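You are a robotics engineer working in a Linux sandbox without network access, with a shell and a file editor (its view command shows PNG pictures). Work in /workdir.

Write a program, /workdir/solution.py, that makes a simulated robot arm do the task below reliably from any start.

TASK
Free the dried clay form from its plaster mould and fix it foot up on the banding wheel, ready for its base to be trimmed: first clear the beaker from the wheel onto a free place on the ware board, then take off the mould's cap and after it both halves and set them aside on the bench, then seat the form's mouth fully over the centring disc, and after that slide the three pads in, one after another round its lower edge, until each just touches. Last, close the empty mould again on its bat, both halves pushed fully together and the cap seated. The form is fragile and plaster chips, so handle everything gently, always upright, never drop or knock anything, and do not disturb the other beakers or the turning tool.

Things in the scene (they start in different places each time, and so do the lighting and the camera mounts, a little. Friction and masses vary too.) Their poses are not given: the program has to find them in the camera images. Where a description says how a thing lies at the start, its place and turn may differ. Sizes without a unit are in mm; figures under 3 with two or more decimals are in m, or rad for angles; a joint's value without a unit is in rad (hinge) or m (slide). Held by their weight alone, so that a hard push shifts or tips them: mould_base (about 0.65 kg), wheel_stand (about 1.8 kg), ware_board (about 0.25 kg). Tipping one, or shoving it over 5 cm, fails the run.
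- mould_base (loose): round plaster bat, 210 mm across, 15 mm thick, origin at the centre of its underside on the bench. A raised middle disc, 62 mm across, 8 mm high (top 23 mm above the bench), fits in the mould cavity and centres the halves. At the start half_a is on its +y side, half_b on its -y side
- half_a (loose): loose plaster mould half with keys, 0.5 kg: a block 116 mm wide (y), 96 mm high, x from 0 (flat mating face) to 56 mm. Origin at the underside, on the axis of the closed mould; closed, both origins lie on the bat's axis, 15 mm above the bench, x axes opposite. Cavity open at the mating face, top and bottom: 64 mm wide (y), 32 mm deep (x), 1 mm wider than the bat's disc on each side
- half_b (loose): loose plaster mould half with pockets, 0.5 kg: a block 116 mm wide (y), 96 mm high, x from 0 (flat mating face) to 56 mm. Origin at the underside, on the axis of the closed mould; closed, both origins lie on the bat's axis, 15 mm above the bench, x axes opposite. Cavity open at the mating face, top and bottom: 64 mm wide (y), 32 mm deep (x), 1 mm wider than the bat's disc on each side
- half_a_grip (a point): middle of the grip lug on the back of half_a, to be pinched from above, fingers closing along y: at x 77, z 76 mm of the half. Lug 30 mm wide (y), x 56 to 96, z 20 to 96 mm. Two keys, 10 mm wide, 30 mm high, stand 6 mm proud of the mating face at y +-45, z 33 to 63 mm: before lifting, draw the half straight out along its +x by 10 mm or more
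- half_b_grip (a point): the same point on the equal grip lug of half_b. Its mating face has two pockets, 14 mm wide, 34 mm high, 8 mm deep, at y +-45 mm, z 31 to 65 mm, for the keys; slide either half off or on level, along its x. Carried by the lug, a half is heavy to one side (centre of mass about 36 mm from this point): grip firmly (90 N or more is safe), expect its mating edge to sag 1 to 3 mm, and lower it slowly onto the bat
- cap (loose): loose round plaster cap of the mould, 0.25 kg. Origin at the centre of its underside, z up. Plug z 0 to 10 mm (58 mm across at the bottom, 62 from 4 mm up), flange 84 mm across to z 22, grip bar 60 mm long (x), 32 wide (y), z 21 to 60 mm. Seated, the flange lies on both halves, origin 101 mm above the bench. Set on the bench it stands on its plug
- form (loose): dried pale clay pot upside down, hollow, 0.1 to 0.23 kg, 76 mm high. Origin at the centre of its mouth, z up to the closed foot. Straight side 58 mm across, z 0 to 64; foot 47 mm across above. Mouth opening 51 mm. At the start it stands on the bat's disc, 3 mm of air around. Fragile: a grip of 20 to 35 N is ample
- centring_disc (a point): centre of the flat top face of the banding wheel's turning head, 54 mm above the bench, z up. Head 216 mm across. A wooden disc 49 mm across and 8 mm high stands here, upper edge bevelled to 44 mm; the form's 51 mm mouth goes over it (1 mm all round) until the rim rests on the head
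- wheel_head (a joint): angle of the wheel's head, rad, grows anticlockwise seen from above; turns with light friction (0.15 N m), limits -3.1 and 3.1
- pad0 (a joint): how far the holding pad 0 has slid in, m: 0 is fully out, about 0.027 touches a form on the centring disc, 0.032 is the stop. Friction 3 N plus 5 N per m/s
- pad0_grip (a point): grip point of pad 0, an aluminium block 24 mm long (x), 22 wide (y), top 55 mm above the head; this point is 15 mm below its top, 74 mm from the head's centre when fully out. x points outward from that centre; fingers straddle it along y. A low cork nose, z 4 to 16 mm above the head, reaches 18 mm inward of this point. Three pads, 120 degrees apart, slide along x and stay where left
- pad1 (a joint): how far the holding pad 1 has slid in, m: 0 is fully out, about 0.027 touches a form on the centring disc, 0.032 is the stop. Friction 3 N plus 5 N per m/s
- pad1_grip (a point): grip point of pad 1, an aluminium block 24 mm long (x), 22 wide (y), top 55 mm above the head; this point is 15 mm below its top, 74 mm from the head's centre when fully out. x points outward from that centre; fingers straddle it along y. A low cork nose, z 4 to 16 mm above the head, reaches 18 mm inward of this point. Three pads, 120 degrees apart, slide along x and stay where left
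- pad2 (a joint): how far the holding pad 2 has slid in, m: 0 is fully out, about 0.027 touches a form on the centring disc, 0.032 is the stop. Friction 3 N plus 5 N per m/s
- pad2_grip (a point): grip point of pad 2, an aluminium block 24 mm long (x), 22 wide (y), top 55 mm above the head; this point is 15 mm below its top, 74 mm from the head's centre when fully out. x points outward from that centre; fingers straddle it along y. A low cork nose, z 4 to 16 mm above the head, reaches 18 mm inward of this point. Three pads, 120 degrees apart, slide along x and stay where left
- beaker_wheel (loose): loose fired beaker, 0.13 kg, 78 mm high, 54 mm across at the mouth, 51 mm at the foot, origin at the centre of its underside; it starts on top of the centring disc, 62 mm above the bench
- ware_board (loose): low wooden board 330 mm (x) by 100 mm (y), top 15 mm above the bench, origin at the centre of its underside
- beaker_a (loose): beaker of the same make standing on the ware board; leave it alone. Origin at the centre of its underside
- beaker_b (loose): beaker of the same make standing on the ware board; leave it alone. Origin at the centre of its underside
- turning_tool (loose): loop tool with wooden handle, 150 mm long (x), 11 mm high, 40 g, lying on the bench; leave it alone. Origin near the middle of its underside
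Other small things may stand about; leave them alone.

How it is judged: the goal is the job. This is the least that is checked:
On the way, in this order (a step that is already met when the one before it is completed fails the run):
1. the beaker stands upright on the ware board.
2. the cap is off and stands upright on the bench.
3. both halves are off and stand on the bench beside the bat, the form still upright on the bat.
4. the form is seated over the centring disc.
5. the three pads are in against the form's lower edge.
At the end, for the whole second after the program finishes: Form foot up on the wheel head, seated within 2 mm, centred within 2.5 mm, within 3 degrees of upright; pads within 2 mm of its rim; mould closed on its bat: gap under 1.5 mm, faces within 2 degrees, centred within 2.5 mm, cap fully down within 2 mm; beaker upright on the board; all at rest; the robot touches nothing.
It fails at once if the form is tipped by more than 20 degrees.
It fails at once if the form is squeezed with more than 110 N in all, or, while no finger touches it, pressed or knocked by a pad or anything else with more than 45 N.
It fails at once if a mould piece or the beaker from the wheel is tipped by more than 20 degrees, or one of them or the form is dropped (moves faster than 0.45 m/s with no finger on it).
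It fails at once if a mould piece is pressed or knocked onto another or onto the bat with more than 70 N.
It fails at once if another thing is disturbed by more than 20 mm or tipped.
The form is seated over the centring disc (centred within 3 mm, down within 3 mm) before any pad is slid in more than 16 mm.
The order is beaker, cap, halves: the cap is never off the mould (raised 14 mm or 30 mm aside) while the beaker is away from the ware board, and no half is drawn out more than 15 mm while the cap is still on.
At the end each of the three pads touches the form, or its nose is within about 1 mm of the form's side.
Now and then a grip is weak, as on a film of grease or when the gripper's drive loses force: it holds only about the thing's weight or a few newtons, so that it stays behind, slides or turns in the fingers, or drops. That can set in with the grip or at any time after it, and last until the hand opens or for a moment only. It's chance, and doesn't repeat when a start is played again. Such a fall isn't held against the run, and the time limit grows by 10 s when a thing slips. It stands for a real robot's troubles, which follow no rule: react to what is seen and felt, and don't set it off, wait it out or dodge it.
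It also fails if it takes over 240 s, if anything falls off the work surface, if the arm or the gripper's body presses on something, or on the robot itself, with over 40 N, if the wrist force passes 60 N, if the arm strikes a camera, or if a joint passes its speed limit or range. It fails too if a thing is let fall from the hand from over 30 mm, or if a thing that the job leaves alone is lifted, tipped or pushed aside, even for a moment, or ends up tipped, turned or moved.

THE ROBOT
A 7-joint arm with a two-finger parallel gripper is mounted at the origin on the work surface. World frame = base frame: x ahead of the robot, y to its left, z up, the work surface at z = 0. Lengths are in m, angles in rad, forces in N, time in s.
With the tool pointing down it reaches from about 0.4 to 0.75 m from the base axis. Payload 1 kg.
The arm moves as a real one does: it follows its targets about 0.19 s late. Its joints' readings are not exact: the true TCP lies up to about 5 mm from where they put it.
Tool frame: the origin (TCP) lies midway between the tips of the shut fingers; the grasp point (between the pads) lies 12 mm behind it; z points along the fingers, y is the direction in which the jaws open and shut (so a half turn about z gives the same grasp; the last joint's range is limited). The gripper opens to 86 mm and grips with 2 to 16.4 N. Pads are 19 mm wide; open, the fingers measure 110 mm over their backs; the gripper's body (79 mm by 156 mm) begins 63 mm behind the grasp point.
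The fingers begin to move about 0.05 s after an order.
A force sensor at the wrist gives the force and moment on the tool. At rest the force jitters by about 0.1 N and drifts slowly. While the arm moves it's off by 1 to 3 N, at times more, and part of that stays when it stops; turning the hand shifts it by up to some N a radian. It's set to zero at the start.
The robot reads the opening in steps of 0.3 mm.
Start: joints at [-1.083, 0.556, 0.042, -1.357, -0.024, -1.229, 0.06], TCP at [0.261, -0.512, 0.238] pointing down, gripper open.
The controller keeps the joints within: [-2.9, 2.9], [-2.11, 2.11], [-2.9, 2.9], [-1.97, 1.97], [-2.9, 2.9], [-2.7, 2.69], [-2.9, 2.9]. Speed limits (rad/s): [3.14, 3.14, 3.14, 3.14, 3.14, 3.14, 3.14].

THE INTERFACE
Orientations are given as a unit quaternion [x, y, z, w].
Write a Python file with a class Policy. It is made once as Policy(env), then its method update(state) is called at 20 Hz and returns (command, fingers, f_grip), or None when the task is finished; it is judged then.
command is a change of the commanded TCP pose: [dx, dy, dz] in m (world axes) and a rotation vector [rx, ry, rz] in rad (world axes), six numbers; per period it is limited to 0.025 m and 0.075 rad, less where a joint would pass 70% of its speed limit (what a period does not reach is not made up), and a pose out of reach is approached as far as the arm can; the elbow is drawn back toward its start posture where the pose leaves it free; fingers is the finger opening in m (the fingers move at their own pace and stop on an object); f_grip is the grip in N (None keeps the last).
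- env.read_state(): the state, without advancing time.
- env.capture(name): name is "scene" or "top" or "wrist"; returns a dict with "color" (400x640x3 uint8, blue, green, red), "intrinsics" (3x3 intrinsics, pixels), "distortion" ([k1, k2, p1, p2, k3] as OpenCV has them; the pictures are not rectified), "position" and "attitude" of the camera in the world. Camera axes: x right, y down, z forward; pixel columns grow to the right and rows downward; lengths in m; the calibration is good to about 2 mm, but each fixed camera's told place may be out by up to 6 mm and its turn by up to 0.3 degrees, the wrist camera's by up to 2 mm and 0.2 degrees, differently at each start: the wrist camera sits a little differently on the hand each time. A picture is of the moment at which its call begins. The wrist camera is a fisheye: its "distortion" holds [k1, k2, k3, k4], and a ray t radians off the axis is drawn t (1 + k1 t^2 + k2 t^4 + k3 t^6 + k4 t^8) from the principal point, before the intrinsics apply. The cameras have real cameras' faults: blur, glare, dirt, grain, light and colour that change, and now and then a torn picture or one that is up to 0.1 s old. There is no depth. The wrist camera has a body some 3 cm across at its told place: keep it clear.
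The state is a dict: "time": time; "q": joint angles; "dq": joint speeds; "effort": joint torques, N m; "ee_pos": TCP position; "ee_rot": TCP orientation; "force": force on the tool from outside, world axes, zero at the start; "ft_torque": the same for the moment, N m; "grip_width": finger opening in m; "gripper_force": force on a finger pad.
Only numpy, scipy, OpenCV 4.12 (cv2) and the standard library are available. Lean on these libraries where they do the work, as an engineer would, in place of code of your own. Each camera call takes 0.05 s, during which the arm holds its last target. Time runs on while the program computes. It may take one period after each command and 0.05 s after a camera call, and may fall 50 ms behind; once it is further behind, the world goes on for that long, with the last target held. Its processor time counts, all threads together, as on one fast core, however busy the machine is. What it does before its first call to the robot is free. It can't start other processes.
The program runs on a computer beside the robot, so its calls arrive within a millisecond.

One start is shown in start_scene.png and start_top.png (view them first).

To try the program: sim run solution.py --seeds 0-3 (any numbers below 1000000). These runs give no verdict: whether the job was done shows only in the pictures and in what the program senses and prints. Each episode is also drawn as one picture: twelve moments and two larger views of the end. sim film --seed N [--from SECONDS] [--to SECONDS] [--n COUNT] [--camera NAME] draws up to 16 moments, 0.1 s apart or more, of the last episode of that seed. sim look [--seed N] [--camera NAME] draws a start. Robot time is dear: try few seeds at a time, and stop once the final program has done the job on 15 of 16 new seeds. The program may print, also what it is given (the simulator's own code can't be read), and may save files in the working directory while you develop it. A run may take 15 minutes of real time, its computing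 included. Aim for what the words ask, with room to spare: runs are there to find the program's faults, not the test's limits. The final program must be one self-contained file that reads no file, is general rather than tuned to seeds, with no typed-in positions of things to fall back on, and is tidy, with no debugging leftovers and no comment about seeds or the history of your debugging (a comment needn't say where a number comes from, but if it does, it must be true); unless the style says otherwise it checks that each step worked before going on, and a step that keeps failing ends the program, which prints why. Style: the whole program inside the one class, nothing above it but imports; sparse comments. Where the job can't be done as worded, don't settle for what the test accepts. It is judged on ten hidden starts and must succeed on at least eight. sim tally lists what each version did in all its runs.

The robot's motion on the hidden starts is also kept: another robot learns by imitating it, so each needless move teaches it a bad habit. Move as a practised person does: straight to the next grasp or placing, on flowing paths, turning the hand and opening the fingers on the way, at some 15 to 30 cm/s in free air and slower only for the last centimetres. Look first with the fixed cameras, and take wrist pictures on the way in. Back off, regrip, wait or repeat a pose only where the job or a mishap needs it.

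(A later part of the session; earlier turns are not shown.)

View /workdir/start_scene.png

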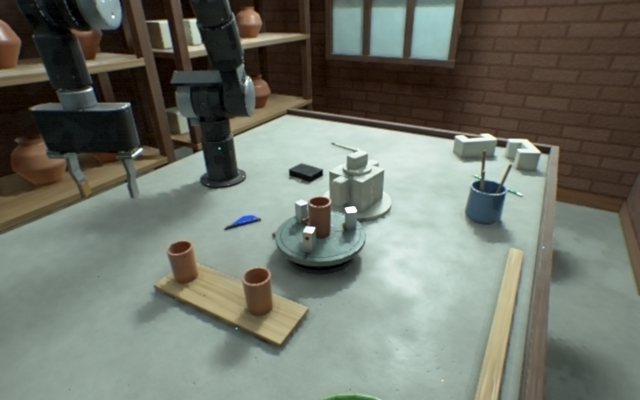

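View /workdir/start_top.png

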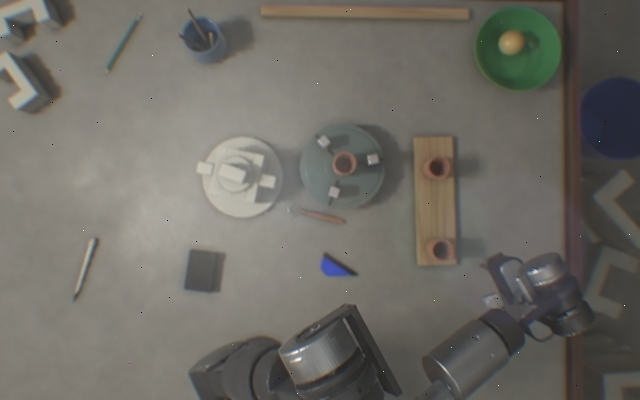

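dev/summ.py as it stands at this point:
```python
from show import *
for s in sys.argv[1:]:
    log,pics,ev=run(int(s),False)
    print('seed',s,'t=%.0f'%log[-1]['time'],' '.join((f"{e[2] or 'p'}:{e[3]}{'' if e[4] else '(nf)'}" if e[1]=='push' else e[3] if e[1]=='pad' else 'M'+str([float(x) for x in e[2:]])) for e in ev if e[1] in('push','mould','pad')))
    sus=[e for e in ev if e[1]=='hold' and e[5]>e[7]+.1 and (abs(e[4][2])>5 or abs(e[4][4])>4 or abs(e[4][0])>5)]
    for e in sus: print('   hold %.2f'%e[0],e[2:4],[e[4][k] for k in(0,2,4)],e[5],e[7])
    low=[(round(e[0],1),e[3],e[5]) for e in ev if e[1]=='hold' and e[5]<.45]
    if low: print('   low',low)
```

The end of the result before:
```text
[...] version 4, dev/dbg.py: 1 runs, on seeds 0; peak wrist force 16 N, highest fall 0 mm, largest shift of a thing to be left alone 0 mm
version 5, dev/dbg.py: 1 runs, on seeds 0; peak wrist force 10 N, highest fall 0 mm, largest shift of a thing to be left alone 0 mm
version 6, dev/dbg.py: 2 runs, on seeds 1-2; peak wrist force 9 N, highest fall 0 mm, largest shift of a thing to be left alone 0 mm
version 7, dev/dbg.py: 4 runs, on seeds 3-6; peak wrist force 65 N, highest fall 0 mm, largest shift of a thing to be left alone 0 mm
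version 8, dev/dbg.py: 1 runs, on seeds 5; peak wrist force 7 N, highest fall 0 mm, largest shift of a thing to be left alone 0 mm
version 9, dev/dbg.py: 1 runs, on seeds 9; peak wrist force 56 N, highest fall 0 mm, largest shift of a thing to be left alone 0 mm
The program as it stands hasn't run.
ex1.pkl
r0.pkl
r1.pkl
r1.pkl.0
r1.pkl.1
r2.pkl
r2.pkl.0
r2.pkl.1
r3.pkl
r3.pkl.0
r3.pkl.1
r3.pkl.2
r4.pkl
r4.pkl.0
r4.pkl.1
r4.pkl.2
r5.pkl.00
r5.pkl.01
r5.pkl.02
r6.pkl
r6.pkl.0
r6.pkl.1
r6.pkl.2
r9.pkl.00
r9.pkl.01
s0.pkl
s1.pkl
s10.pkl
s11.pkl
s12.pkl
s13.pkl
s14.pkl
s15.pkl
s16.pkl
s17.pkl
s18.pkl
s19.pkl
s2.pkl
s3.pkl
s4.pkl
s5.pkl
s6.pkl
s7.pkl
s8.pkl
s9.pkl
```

```bash
cd /workdir/dev && export OPENBLAS_NUM_THREADS=1 && cat o.txt | head -40; python3 show.py 9 phase; python3 show.py 9 hold
```

```bash
cd /workdir/dev && export OPENBLAS_NUM_THREADS=1 && python3 show.py 5 phase; python3 summ.py 1 2 3 4 5 6
```

```text
seed 9: ran (41.39 s, 4.24 s of it while the program computed)
  peaks (forces smoothed over 0.04 s; joint_speed as a share of its limit): {'wrist_N': 55.66, 'joint_speed': 0.24}
  printed:
    ID 4230844
      inject beaker (0, 1.1, 'open') t=4.3
    Trying again: beaker did not come along
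      find beaker True t=6.6 [ 487.  -179.3   60. ] [ -0.1  -0.2 -59.3]
      inject cap (0, 1.1, 'open') t=16.1
    Trying again: cap did not come along
      find cap True t=18.5 [569.7 101.3  92.6] [ -1.    1.6 115.3]
      inject half_b (0, 5, 'weak') t=33.3
    Trying again: half_b slipped out of the fingers
      find half_b False t=36.2 [632.9   8.9  53.7] [  0.1  -0.5 -81.8]
      find half_b False t=37.6 [632.9   8.9  53.7] [  0.1  -0.5 -81.8]
      find half_b False t=39.0 [632.9   8.9  53.7] [  0.1  -0.5 -81.8]
    Stopped: half_b is not to be found standing near where it was lost
seed 9 drawn, picture: /workdir/pics/film_31_9.png
1 run
0.00  None [ 260.2 -508.8  235.5] -63 [0.0 0.0 0.0] 85.6
1.32 pick/travel None [ 260.2 -508.7  235.5] -63 [-0.0 -0.1 -0.1] 85.6
3.67 pick None [ 486.9 -178.1  124.0] -63 [-0.6 -0.1 -0.9] 77.9
3.73 pick/settle None [ 486.5 -179.0  120.5] -63 [-0.4 -0.5 -0.8] 77.9
3.98 pick None [ 486.0 -180.5  114.7] -63 [ 0.1 -0.1 -0.2] 66.2
4.22 put_on_board/lower/travel beaker [ 484.7 -179.8  114.5] -63 [ 0.1  0.1 -0.9] 53.6
4.88 recover/glide None [ 485.1 -179.8  128.6] -63 [-0.1  0.2 -0.4] 54.8
5.22 recover/push None [ 488.4 -182.6  132.9] -63 [ 0.7 -0.3 -0.3] 54.8
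5.53 recover/pause None [ 486.6 -180.3  121.8] -63 [-1.3  1.3 11.0] 53.0
5.83 recover/travel None [ 483.2 -179.0  118.6] -63 [-0.5  0.0 -1.2] 81.0
6.38 recover/settle None [ 486.0 -180.0  159.9] -63 [ 0.1 -0.2 -0.2] 81.9
6.58 pick/travel None [ 485.6 -179.7  168.9] -63 [ 0.0  0.3 -0.2] 81.9
8.38 pick None [ 486.1 -178.6  114.8] -63 [-0.3 -0.3 -0.3] 77.9
8.72 put_on_board/lower/travel beaker [ 486.0 -178.8  113.5] -63 [0.1 0.0 0.0] 52.7
11.07 put_on_board/lower/push beaker [ 456.4 -440.0   81.6] -63 [-0.7  0.1 -1.8] 52.7
11.93 put_on_board/release/pause None [ 453.8 -439.5   66.8] -63 [-0.8  0.2  2.7] 52.7
12.12 pick/travel None [ 454.1 -439.0   66.0] -63 [-0.2 -0.0 -0.3] 70.5
15.43 pick None [573.0 104.1 136.3] -70 [ 0.0 -0.1 -0.7] 56.1
15.47 pick/settle None [572.7 103.7 133.4] -70 [-0.3 -0.8 -0.8] 56.1
15.82 pick None [572.2 103.6 129.4] -70 [-0.0 -0.3  0.2] 44.0
16.07 put_aside/lower/travel cap [572.0 104.5 129.2] -70 [ 0.8 -0.5 -0.6] 32.0
16.93 recover/glide None [570.2 108.9 156.3] -70 [-0.2 -1.3 -0.7] 33.3
17.48 recover/pause None [566.5 122.5 160.9] -70 [-21.5  10.0  46.7] 26.8
17.77 recover/travel None [578.5 119.5 164.5] -70 [ 1.8  5.7 12.8] 58.2
18.32 recover/settle None [572.5 104.0 199.3] -70 [-0.6 -0.3  0.4] 60.1
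18.52 pick/travel None [571.8 104.1 207.4] -70 [-0.3 -0.5 -0.3] 60.1
21.22 pick None [569.8 102.0 124.7] -64 [-0.8  0.0  1.3] 56.1
21.57 put_aside/lower/travel cap [570.1 101.4 124.6] -64 [ 0.2 -0.1  1.8] 32.0
24.12 put_aside/lower/push cap [485.9 366.9  40.9] -64 [-0.3 -0.1 -3.0] 32.0
25.12 put_aside/release/pause None [483.5 365.9  24.2] -64 [-1.3  0.0 -0.3] 32.0
25.32 pick/travel None [484.7 365.2  24.2] -64 [ 0.0 -0.3 -0.1] 49.9
27.32 pick None [561.2 174.4  62.7] -82 [-0.2 -0.7 -0.2] 53.9
27.37 pick/settle None [560.5 175.0  59.5] -82 [-0.2 -0.9 -0.5] 53.9
27.52 pick None [561.1 175.6  56.2] -82 [-0.2 -0.6 -0.2] 43.1
27.77 put_aside/free_half half_a [561.7 175.4  56.0] -82 [-0.0 -0.6 -1.1] 29.9
28.07 put_aside/lower/travel half_a [561.5 175.3  56.0] -82 [-0.2 -0.8 -3.4] 29.9
29.87 put_aside/lower/push half_a [553.4 300.5  50.6] -82 [-0.7 -0.8 -5.2] 29.9
30.17 put_aside/release/pause None [554.8 301.9  46.1] -82 [-1.9 -1.3  0.7] 29.9
30.37 pick/travel None [556.4 304.8  46.2] -82 [-0.1 -0.4 -0.5] 48.0
32.77 pick None [582.3  32.5  60.9] -81 [ 0.0 -0.9 -0.9] 53.9
32.82 pick/settle None [582.5  32.4  58.6] -81 [-0.0 -0.8 -0.8] 53.9
32.97 pick None [583.4  32.5  56.0] -81 [-0.1 -0.7 -0.2] 43.1
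33.22 put_aside/free_half half_b [583.5  31.9  55.8] -81 [-0.3 -0.8  0.0] 29.9
33.62 put_aside/lower/travel half_b [582.2  31.6  55.9] -81 [ 0.2 -0.1 -3.3] 30.2
35.02 recover/pause None [642.9 -62.0  97.0] -82 [-2.2 -1.2  0.7] 23.4
35.32 recover/travel None [647.2 -62.2  96.8] -82 [-1.7  0.6  0.4] 46.2
35.97 recover/settle None [643.1 -61.6 154.3] -82 [-1.0  0.1  0.4] 57.9
36.17 recover/travel None [642.5 -61.4 162.0] -82 [-0.0 -0.4 -0.2] 57.9
37.38 recover/settle None [642.9 -62.0 163.7] -82 [-0.2 -0.5 -0.3] 57.9
37.58 recover/travel None [643.7 -62.0 172.3] -82 [-0.3 -0.4 -0.1] 57.9
38.81 recover/settle None [643.0 -61.9 173.6] -82 [ 0.1 -0.5 -0.5] 57.9
39.01  None [643.9 -62.1 182.7] -82 [-0.2 -0.5  0.4] 57.9
cpu [0.052, 0.056, 0.056, 0.059, 0.061, 0.063, 0.35, 1.227, 1.365, 1.549, 1.64, 2.183]
4.28 8 beaker [-0.7, 0.1, 0.2, -0.2, -0.0, -0.0] 0.73 still 0.7
4.47 9 beaker [-1.0, 0.2, 0.9, -0.1, 0.2, 0.0] 0.74 still 0.62
4.67 10 beaker [-0.9, 0.1, 2.7, -0.0, 0.3, 0.0] 0.72 still 0.61
4.88 11 beaker [-1.1, -0.1, 15.2, -0.1, 0.4, 0.0] 0.74 still 0.38
8.78 22 beaker [0.3, 0.1, -0.7, -0.2, -0.1, -0.0] 0.75 still 0.74
8.97 23 beaker [0.2, 0.1, -0.6, -0.2, 0.0, -0.0] 0.73 still 0.74
9.18 24 beaker [0.3, -0.0, -0.5, -0.1, 0.1, -0.0] 0.73 still 0.73
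9.38 25 beaker [0.5, 0.0, -0.5, -0.1, 0.2, -0.0] 0.75 still 0.74
9.57 26 beaker [0.6, -0.1, -0.6, -0.1, 0.2, -0.0] 0.72 still 0.74
9.97 27 beaker [-0.0, 0.0, -0.5, -0.1, -0.2, -0.0] 0.76 still 0.74
10.32 28 beaker [0.2, -0.0, -0.9, -0.1, -0.2, -0.0] 0.74 still 0.73
10.53 29 beaker [0.1, 0.0, -0.5, -0.1, -0.1, -0.0] 0.75 still 0.75
10.72 30 beaker [-0.2, 0.3, -0.2, -0.2, -0.1, -0.0] 0.76 still 0.76
10.93 31 beaker [0.0, 0.3, -0.3, -0.2, -0.1, -0.0] 0.71 still 0.7
11.12 32 beaker [0.1, 0.3, -0.3, -0.2, -0.0, -0.0] 0.71 still 0.7
16.12 38 cap [-1.8, -0.2, 4.9, -0.3, -1.1, -0.1] 0.64 still 0.55
16.32 39 cap [-1.7, -0.6, 4.7, -0.4, -1.0, -0.2] 0.69 still 0.53
16.52 40 cap [-1.4, -0.2, 4.1, -0.1, -2.0, -0.1] 0.58 still 0.45
16.73 41 cap [-4.1, 0.2, 13.9, -0.2, -5.5, 0.1] 0.63 still 0.37
16.93 42 cap [-1.1, 0.5, 25.7, -0.3, -2.1, -0.0] 0.58 still 0.23
21.62 53 cap [0.0, -0.2, -1.3, -0.1, -0.4, 0.1] 0.73 still 0.72
21.82 54 cap [0.1, -0.2, -1.2, -0.1, -0.2, 0.1] 0.75 still 0.72
22.02 55 cap [0.2, -0.2, -1.2, -0.1, -0.1, 0.1] 0.73 still 0.71
22.22 56 cap [0.2, -0.2, -0.8, -0.1, -0.1, 0.1] 0.62 still 0.63
22.42 57 cap [-1.5, -0.2, -0.9, -0.0, -2.8, 0.1] 0.66 still 0.62
22.82 58 cap [1.1, 0.1, -4.0, -0.1, -0.2, 0.1] 0.66 still 0.64
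23.22 59 cap [0.8, 0.1, -5.2, 0.0, -0.7, -0.0] 0.72 still 0.62
23.62 60 cap [0.8, -0.0, -4.2, -0.1, -0.4, 0.2] 0.64 still 0.58
24.02 61 cap [1.3, 0.0, -4.6, -0.1, -0.1, 0.1] 0.62 still 0.54
28.12 68 half_a [1.8, 0.4, -1.3, -0.2, 1.2, 0.0] 0.67 still 0.6
28.32 69 half_a [2.0, 0.2, -0.5, -0.3, 1.0, -0.4] 0.66 still 0.54
28.52 70 half_a [2.1, 0.1, -0.3, -0.3, 0.9, -0.5] 0.64 still 0.51
28.72 71 half_a [-1.5, 0.2, 1.2, 0.0, -1.7, 0.1] 0.59 still 0.38
28.92 72 half_a [2.5, 0.0, 2.6, -0.2, 0.2, -0.3] 0.63 still 0.18
29.32 73 half_a [1.2, 0.0, 4.1, -0.1, -0.5, 0.1] 0.58 still 0.18
29.72 74 half_a [0.7, -0.0, 4.2, 0.1, -1.0, 0.2] 0.6 still 0.16
33.67 81 half_b [1.0, 0.0, -0.7, 0.2, 0.3, -0.3] 0.65 still 0.59
33.87 82 half_b [1.5, 0.0, 0.0, 0.2, 0.8, -0.4] 0.69 still 0.6
34.07 83 half_b [1.7, 0.3, 0.5, 0.1, 1.1, -0.5] 0.67 still 0.5
34.27 84 half_b [1.9, 0.3, 1.3, 0.1, 1.0, -0.6] 0.65 still 0.44
34.47 85 half_b [4.8, 0.1, 7.1, 0.0, 4.5, -0.4] 0.69 still 0.35
34.87 86 half_b [2.8, -0.2, 7.4, -0.2, 2.0, -0.1] 0.28 still 0.22
```

```text
0.00  None [ 260.2 -508.8  235.5] -63 [0.0 0.0 0.0] 85.6
1.38 pick/travel None [ 260.2 -508.7  235.5] -63 [ 0.1 -0.2 -0.0] 85.6
3.83 pick None [ 522.8 -173.9  122.5] -63 [ 0.3 -0.2 -1.2] 77.9
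3.88 pick/settle None [ 522.9 -174.4  119.3] -63 [ 0.3  0.1 -0.4] 77.9
4.08 pick None [ 522.8 -176.1  114.6] -63 [ 0.4 -0.1  0.0] 66.2
4.33 put_on_board/lower/travel beaker [ 521.9 -176.1  114.5] -63 [ 0.4 -0.1 -0.1] 52.4
6.73 put_on_board/lower/push beaker [ 476.2 -429.5   82.0] -63 [-0.1 -0.2 -1.4] 52.4
7.43 put_on_board/release/pause None [ 475.4 -429.2   67.7] -63 [0.6 0.2 2.3] 52.4
7.63 pick/travel None [ 475.4 -429.7   67.5] -63 [ 0.4 -0.3 -0.1] 70.5
11.03 pick None [533.3 150.6 135.5] -118 [ 1.6 -0.1  0.6] 56.1
11.08 pick/settle None [532.7 151.3 132.8] -118 [ 1.9  0.0 -0.2] 56.1
11.43 pick None [531.7 152.7 128.6] -118 [ 1.4 -0.3  0.1] 44.0
11.68 put_aside/lower/travel cap [532.0 151.6 128.4] -118 [ 2.8 -0.4 -3.3] 32.0
14.03 put_aside/lower/push cap [393.5 260.0  40.0] -118 [ 1.5 -0.1 -3.0] 32.0
14.48 put_aside/release/pause None [393.3 258.6  29.1] -118 [ 1.1 -0.4  1.1] 32.0
14.68 pick/travel None [393.3 258.4  29.2] -118 [ 1.4 -0.4 -0.0] 49.9
16.48 pick None [538.6 224.0  62.0] -96 [ 1.3 -0.3 -0.3] 53.9
16.53 pick/settle None [538.7 223.8  59.2] -96 [ 1.1  0.1 -0.4] 53.9
16.68 pick None [539.9 220.8  56.0] -96 [ 1.1 -0.2  0.1] 43.1
16.93 put_aside/free_half half_a [539.8 220.2  56.0] -96 [ 1.1 -0.1  0.3] 29.9
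17.38 put_aside/lower/travel half_a [538.3 220.6  56.2] -96 [ 2.8 -0.2 -3.8] 29.9
19.18 put_aside/lower/push half_a [552.6 344.5  50.1] -96 [ 0.8  0.5 -4.8] 29.9
19.83 put_aside/release/pause None [554.4 347.2  41.4] -96 [ 0.8  0.1 -1.3] 29.9
20.03 pick/travel None [554.8 346.7  41.6] -96 [ 1.4 -0.1  0.2] 48.0
22.43 pick None [524.4  79.0  61.7] -96 [ 0.9  0.0 -0.1] 53.9
22.48 pick/settle None [524.6  79.0  59.3] -96 [ 0.7 -0.1 -0.1] 53.9
22.63 pick None [525.4  78.6  56.4] -96 [ 0.9 -0.1 -0.0] 43.1
22.88 put_aside/free_half half_b [525.2  78.2  56.3] -96 [ 1.4  0.4 -1.7] 29.9
23.28 put_aside/lower/travel half_b [524.1  78.9  56.6] -96 [ 2.5 -0.2 -4.9] 29.9
25.38 put_aside/lower/push half_b [626.4 -56.5  50.6] -96 [ 1.1  0.1 -5.9] 29.9
26.03 put_aside/release/pause None [629.0 -57.7  41.7] -96 [ 1.5 -0.4 -1.9] 29.9
26.23 pick/travel None [628.7 -58.1  42.1] -96 [ 1.4  0.3 -0.1] 48.0
28.38 pick None [532.4 150.8  64.3] -96 [ 1.4 -0.3 -0.2] 81.9
28.43 pick/settle None [532.0 150.8  61.4] -96 [ 1.4 -0.4 -0.2] 81.9
28.58 pick None [532.2 151.1  58.1] -96 [1.0 0.0 0.2] 71.1
28.78 seat_form/insert/lower/travel form [532.4 151.1  58.0] -96 [1.1 0.1 0.4] 58.5
31.43 seat_form/insert/lower/push form [ 523.0 -173.2  110.7] -97 [ 0.8  0.3 -2.6] 58.5
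32.53 seat_form/release/pause None [ 522.1 -173.4   88.9] -97 [1.0 0.2 1.8] 58.5
32.73 slide_pad/travel None [ 522.3 -173.7   88.9] -97 [ 1.1 -0.1 -0.1] 76.7
34.23 slide_pad/push None [ 479.4 -269.5   95.4] -114 [ 1.2 -0.1  0.1] 0.6
35.78 slide_pad/pause None [ 493.5 -235.6   88.1] -114 [-1.3 -5.1 -3.8] 0.6
35.93 slide_pad/travel None [ 493.5 -235.5   88.1] -114 [-0.8 -4.1 -3.6] 0.6
37.43 slide_pad/settle None [465.0 -91.6  97.2] -144 [ 1.7 -1.0 -0.1] 0.6
37.48 slide_pad/push None [464.2 -91.5  94.0] -144 [ 2.0 -1.1 -0.6] 0.6
38.78 slide_pad/pause None [ 483.1 -118.4   88.6] -144 [-2.9  1.9 -0.1] 0.6
38.93 slide_pad/travel None [ 483.2 -118.5   88.6] -144 [-2.8  1.4  2.3] 0.6
40.73 slide_pad/settle None [ 626.5 -161.8   97.0] -84 [ 0.8 -0.0 -0.2] 0.6
40.78 slide_pad/push None [ 627.1 -161.5   94.3] -84 [ 0.7 -0.4 -0.1] 0.6
42.38 slide_pad/pause None [ 589.4 -167.0   88.8] -84 [6.2 2.0 0.1] 0.3
42.53 pick/travel None [ 589.4 -167.0   88.9] -84 [ 4.8  0.5 -4.7] 0.3
44.18 pick None [629.2 -55.9  49.0] -96 [ 0.7 -0.3  0.3] 53.9
44.23 pick/settle None [629.5 -56.0  46.0] -96 [ 1.0 -0.3 -0.1] 53.9
44.38 pick None [629.6 -56.3  42.0] -96 [ 1.0 -0.2  0.0] 43.1
44.63 close_half/free_half half_b [629.5 -56.3  41.8] -96 [0.1 0.3 1.0] 29.9
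45.03 close_half/lower/travel half_b [629.4 -56.3  41.9] -96 [ 1.7  0.2 -3.5] 29.9
46.93 close_half/lower/push half_b [522.8  63.0  67.5] -96 [ 0.8  0.1 -6.3] 29.9
47.53 close_half/release/pause None [522.5  64.1  56.6] -96 [ 0.3  0.6 -0.4] 29.9
47.73 close_half/push None [523.8  64.0  56.7] -96 [1.1 0.0 0.1] 32.6
49.38 close_half/pause None [524.6  86.3  56.8] -96 [-0.9 -5.6  1.1] 33.0
49.58 pick/travel None [525.2  87.8  56.3] -96 [-0.5 -0.4 -0.3] 47.7
51.98 pick None [555.1 348.5  46.4] -97 [ 0.7  0.2 -0.4] 53.9
52.03 pick/settle None [554.6 348.3  43.7] -97 [ 0.8  0.1 -0.3] 53.9
52.13 pick None [554.7 348.6  41.6] -97 [0.5 0.0 0.1] 45.0
52.38 close_half/free_half half_a [554.8 348.9  41.4] -97 [ 0.8 -0.4  0.4] 29.9
52.83 close_half/lower/travel half_a [553.3 350.0  41.6] -97 [ 0.8 -0.2 -3.5] 29.9
54.53 close_half/lower/push half_a [541.4 240.4  66.3] -96 [ 0.9 -0.3 -4.8] 29.9
55.18 close_half/release/pause None [542.2 239.5  56.3] -96 [ 0.5 -0.3 -1.7] 29.9
55.38 close_half/push None [543.5 238.9  56.3] -96 [ 0.8 -0.2 -0.1] 32.6
56.98 close_half/pause None [539.5 218.1  56.5] -96 [1.9 4.2 0.9] 33.0
57.18 pick/travel None [537.1 216.4  56.2] -96 [-0.1  1.0 -1.0] 47.7
59.03 pick None [394.7 259.2  37.3] -118 [ 1.1 -0.7 -0.3] 56.1
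59.08 pick/settle None [393.9 259.2  33.8] -118 [ 1.4 -0.1 -0.5] 56.1
59.38 pick None [392.6 258.0  27.8] -118 [ 1.2 -0.3 -0.1] 44.0
59.63 seat_cap/insert/lower/travel cap [391.5 257.4  28.0] -118 [ 0.9 -0.5 -2.5] 32.0
61.73 seat_cap/insert/lower/push cap [533.3 153.3 152.9] -118 [ 1.0 -0.3 -2.6] 32.0
63.03 seat_cap/release/pause None [533.1 152.2 128.8] -118 [-0.0 -0.7  3.2] 32.0
63.23 travel None [533.0 152.1 128.2] -118 [ 1.1 -0.4  0.4] 49.9
63.88  None [533.3 152.3 187.1] -118 [1.2 0.4 0.1] 53.9
cpu [0.055, 0.056, 0.056, 0.056, 0.059, 0.061, 0.062, 0.062, 0.065, 0.065, 0.07, 1.264]
seed 1 t=66 beaker:-0.8 cap:0.2 half_a:0.0 half_b:0.1 form:0.3 p:0.9 p:0.3 p:2.9 half_b:-0.1 p:-0.7(nf) half_a:0.2 p:1.0 cap:-1.1
Traceback (most recent call last):
  File "/workdir/dev/summ.py", line 5, in <module>
    sus=[e for e in ev if e[1]=='hold' and e[5]>e[7]+.1 and (abs(e[4][2])>5 or abs(e[4][4])>4 or abs(e[4][0])>5)]
                                                ~~~~^~~
TypeError: can only concatenate list (not "float") to list
```

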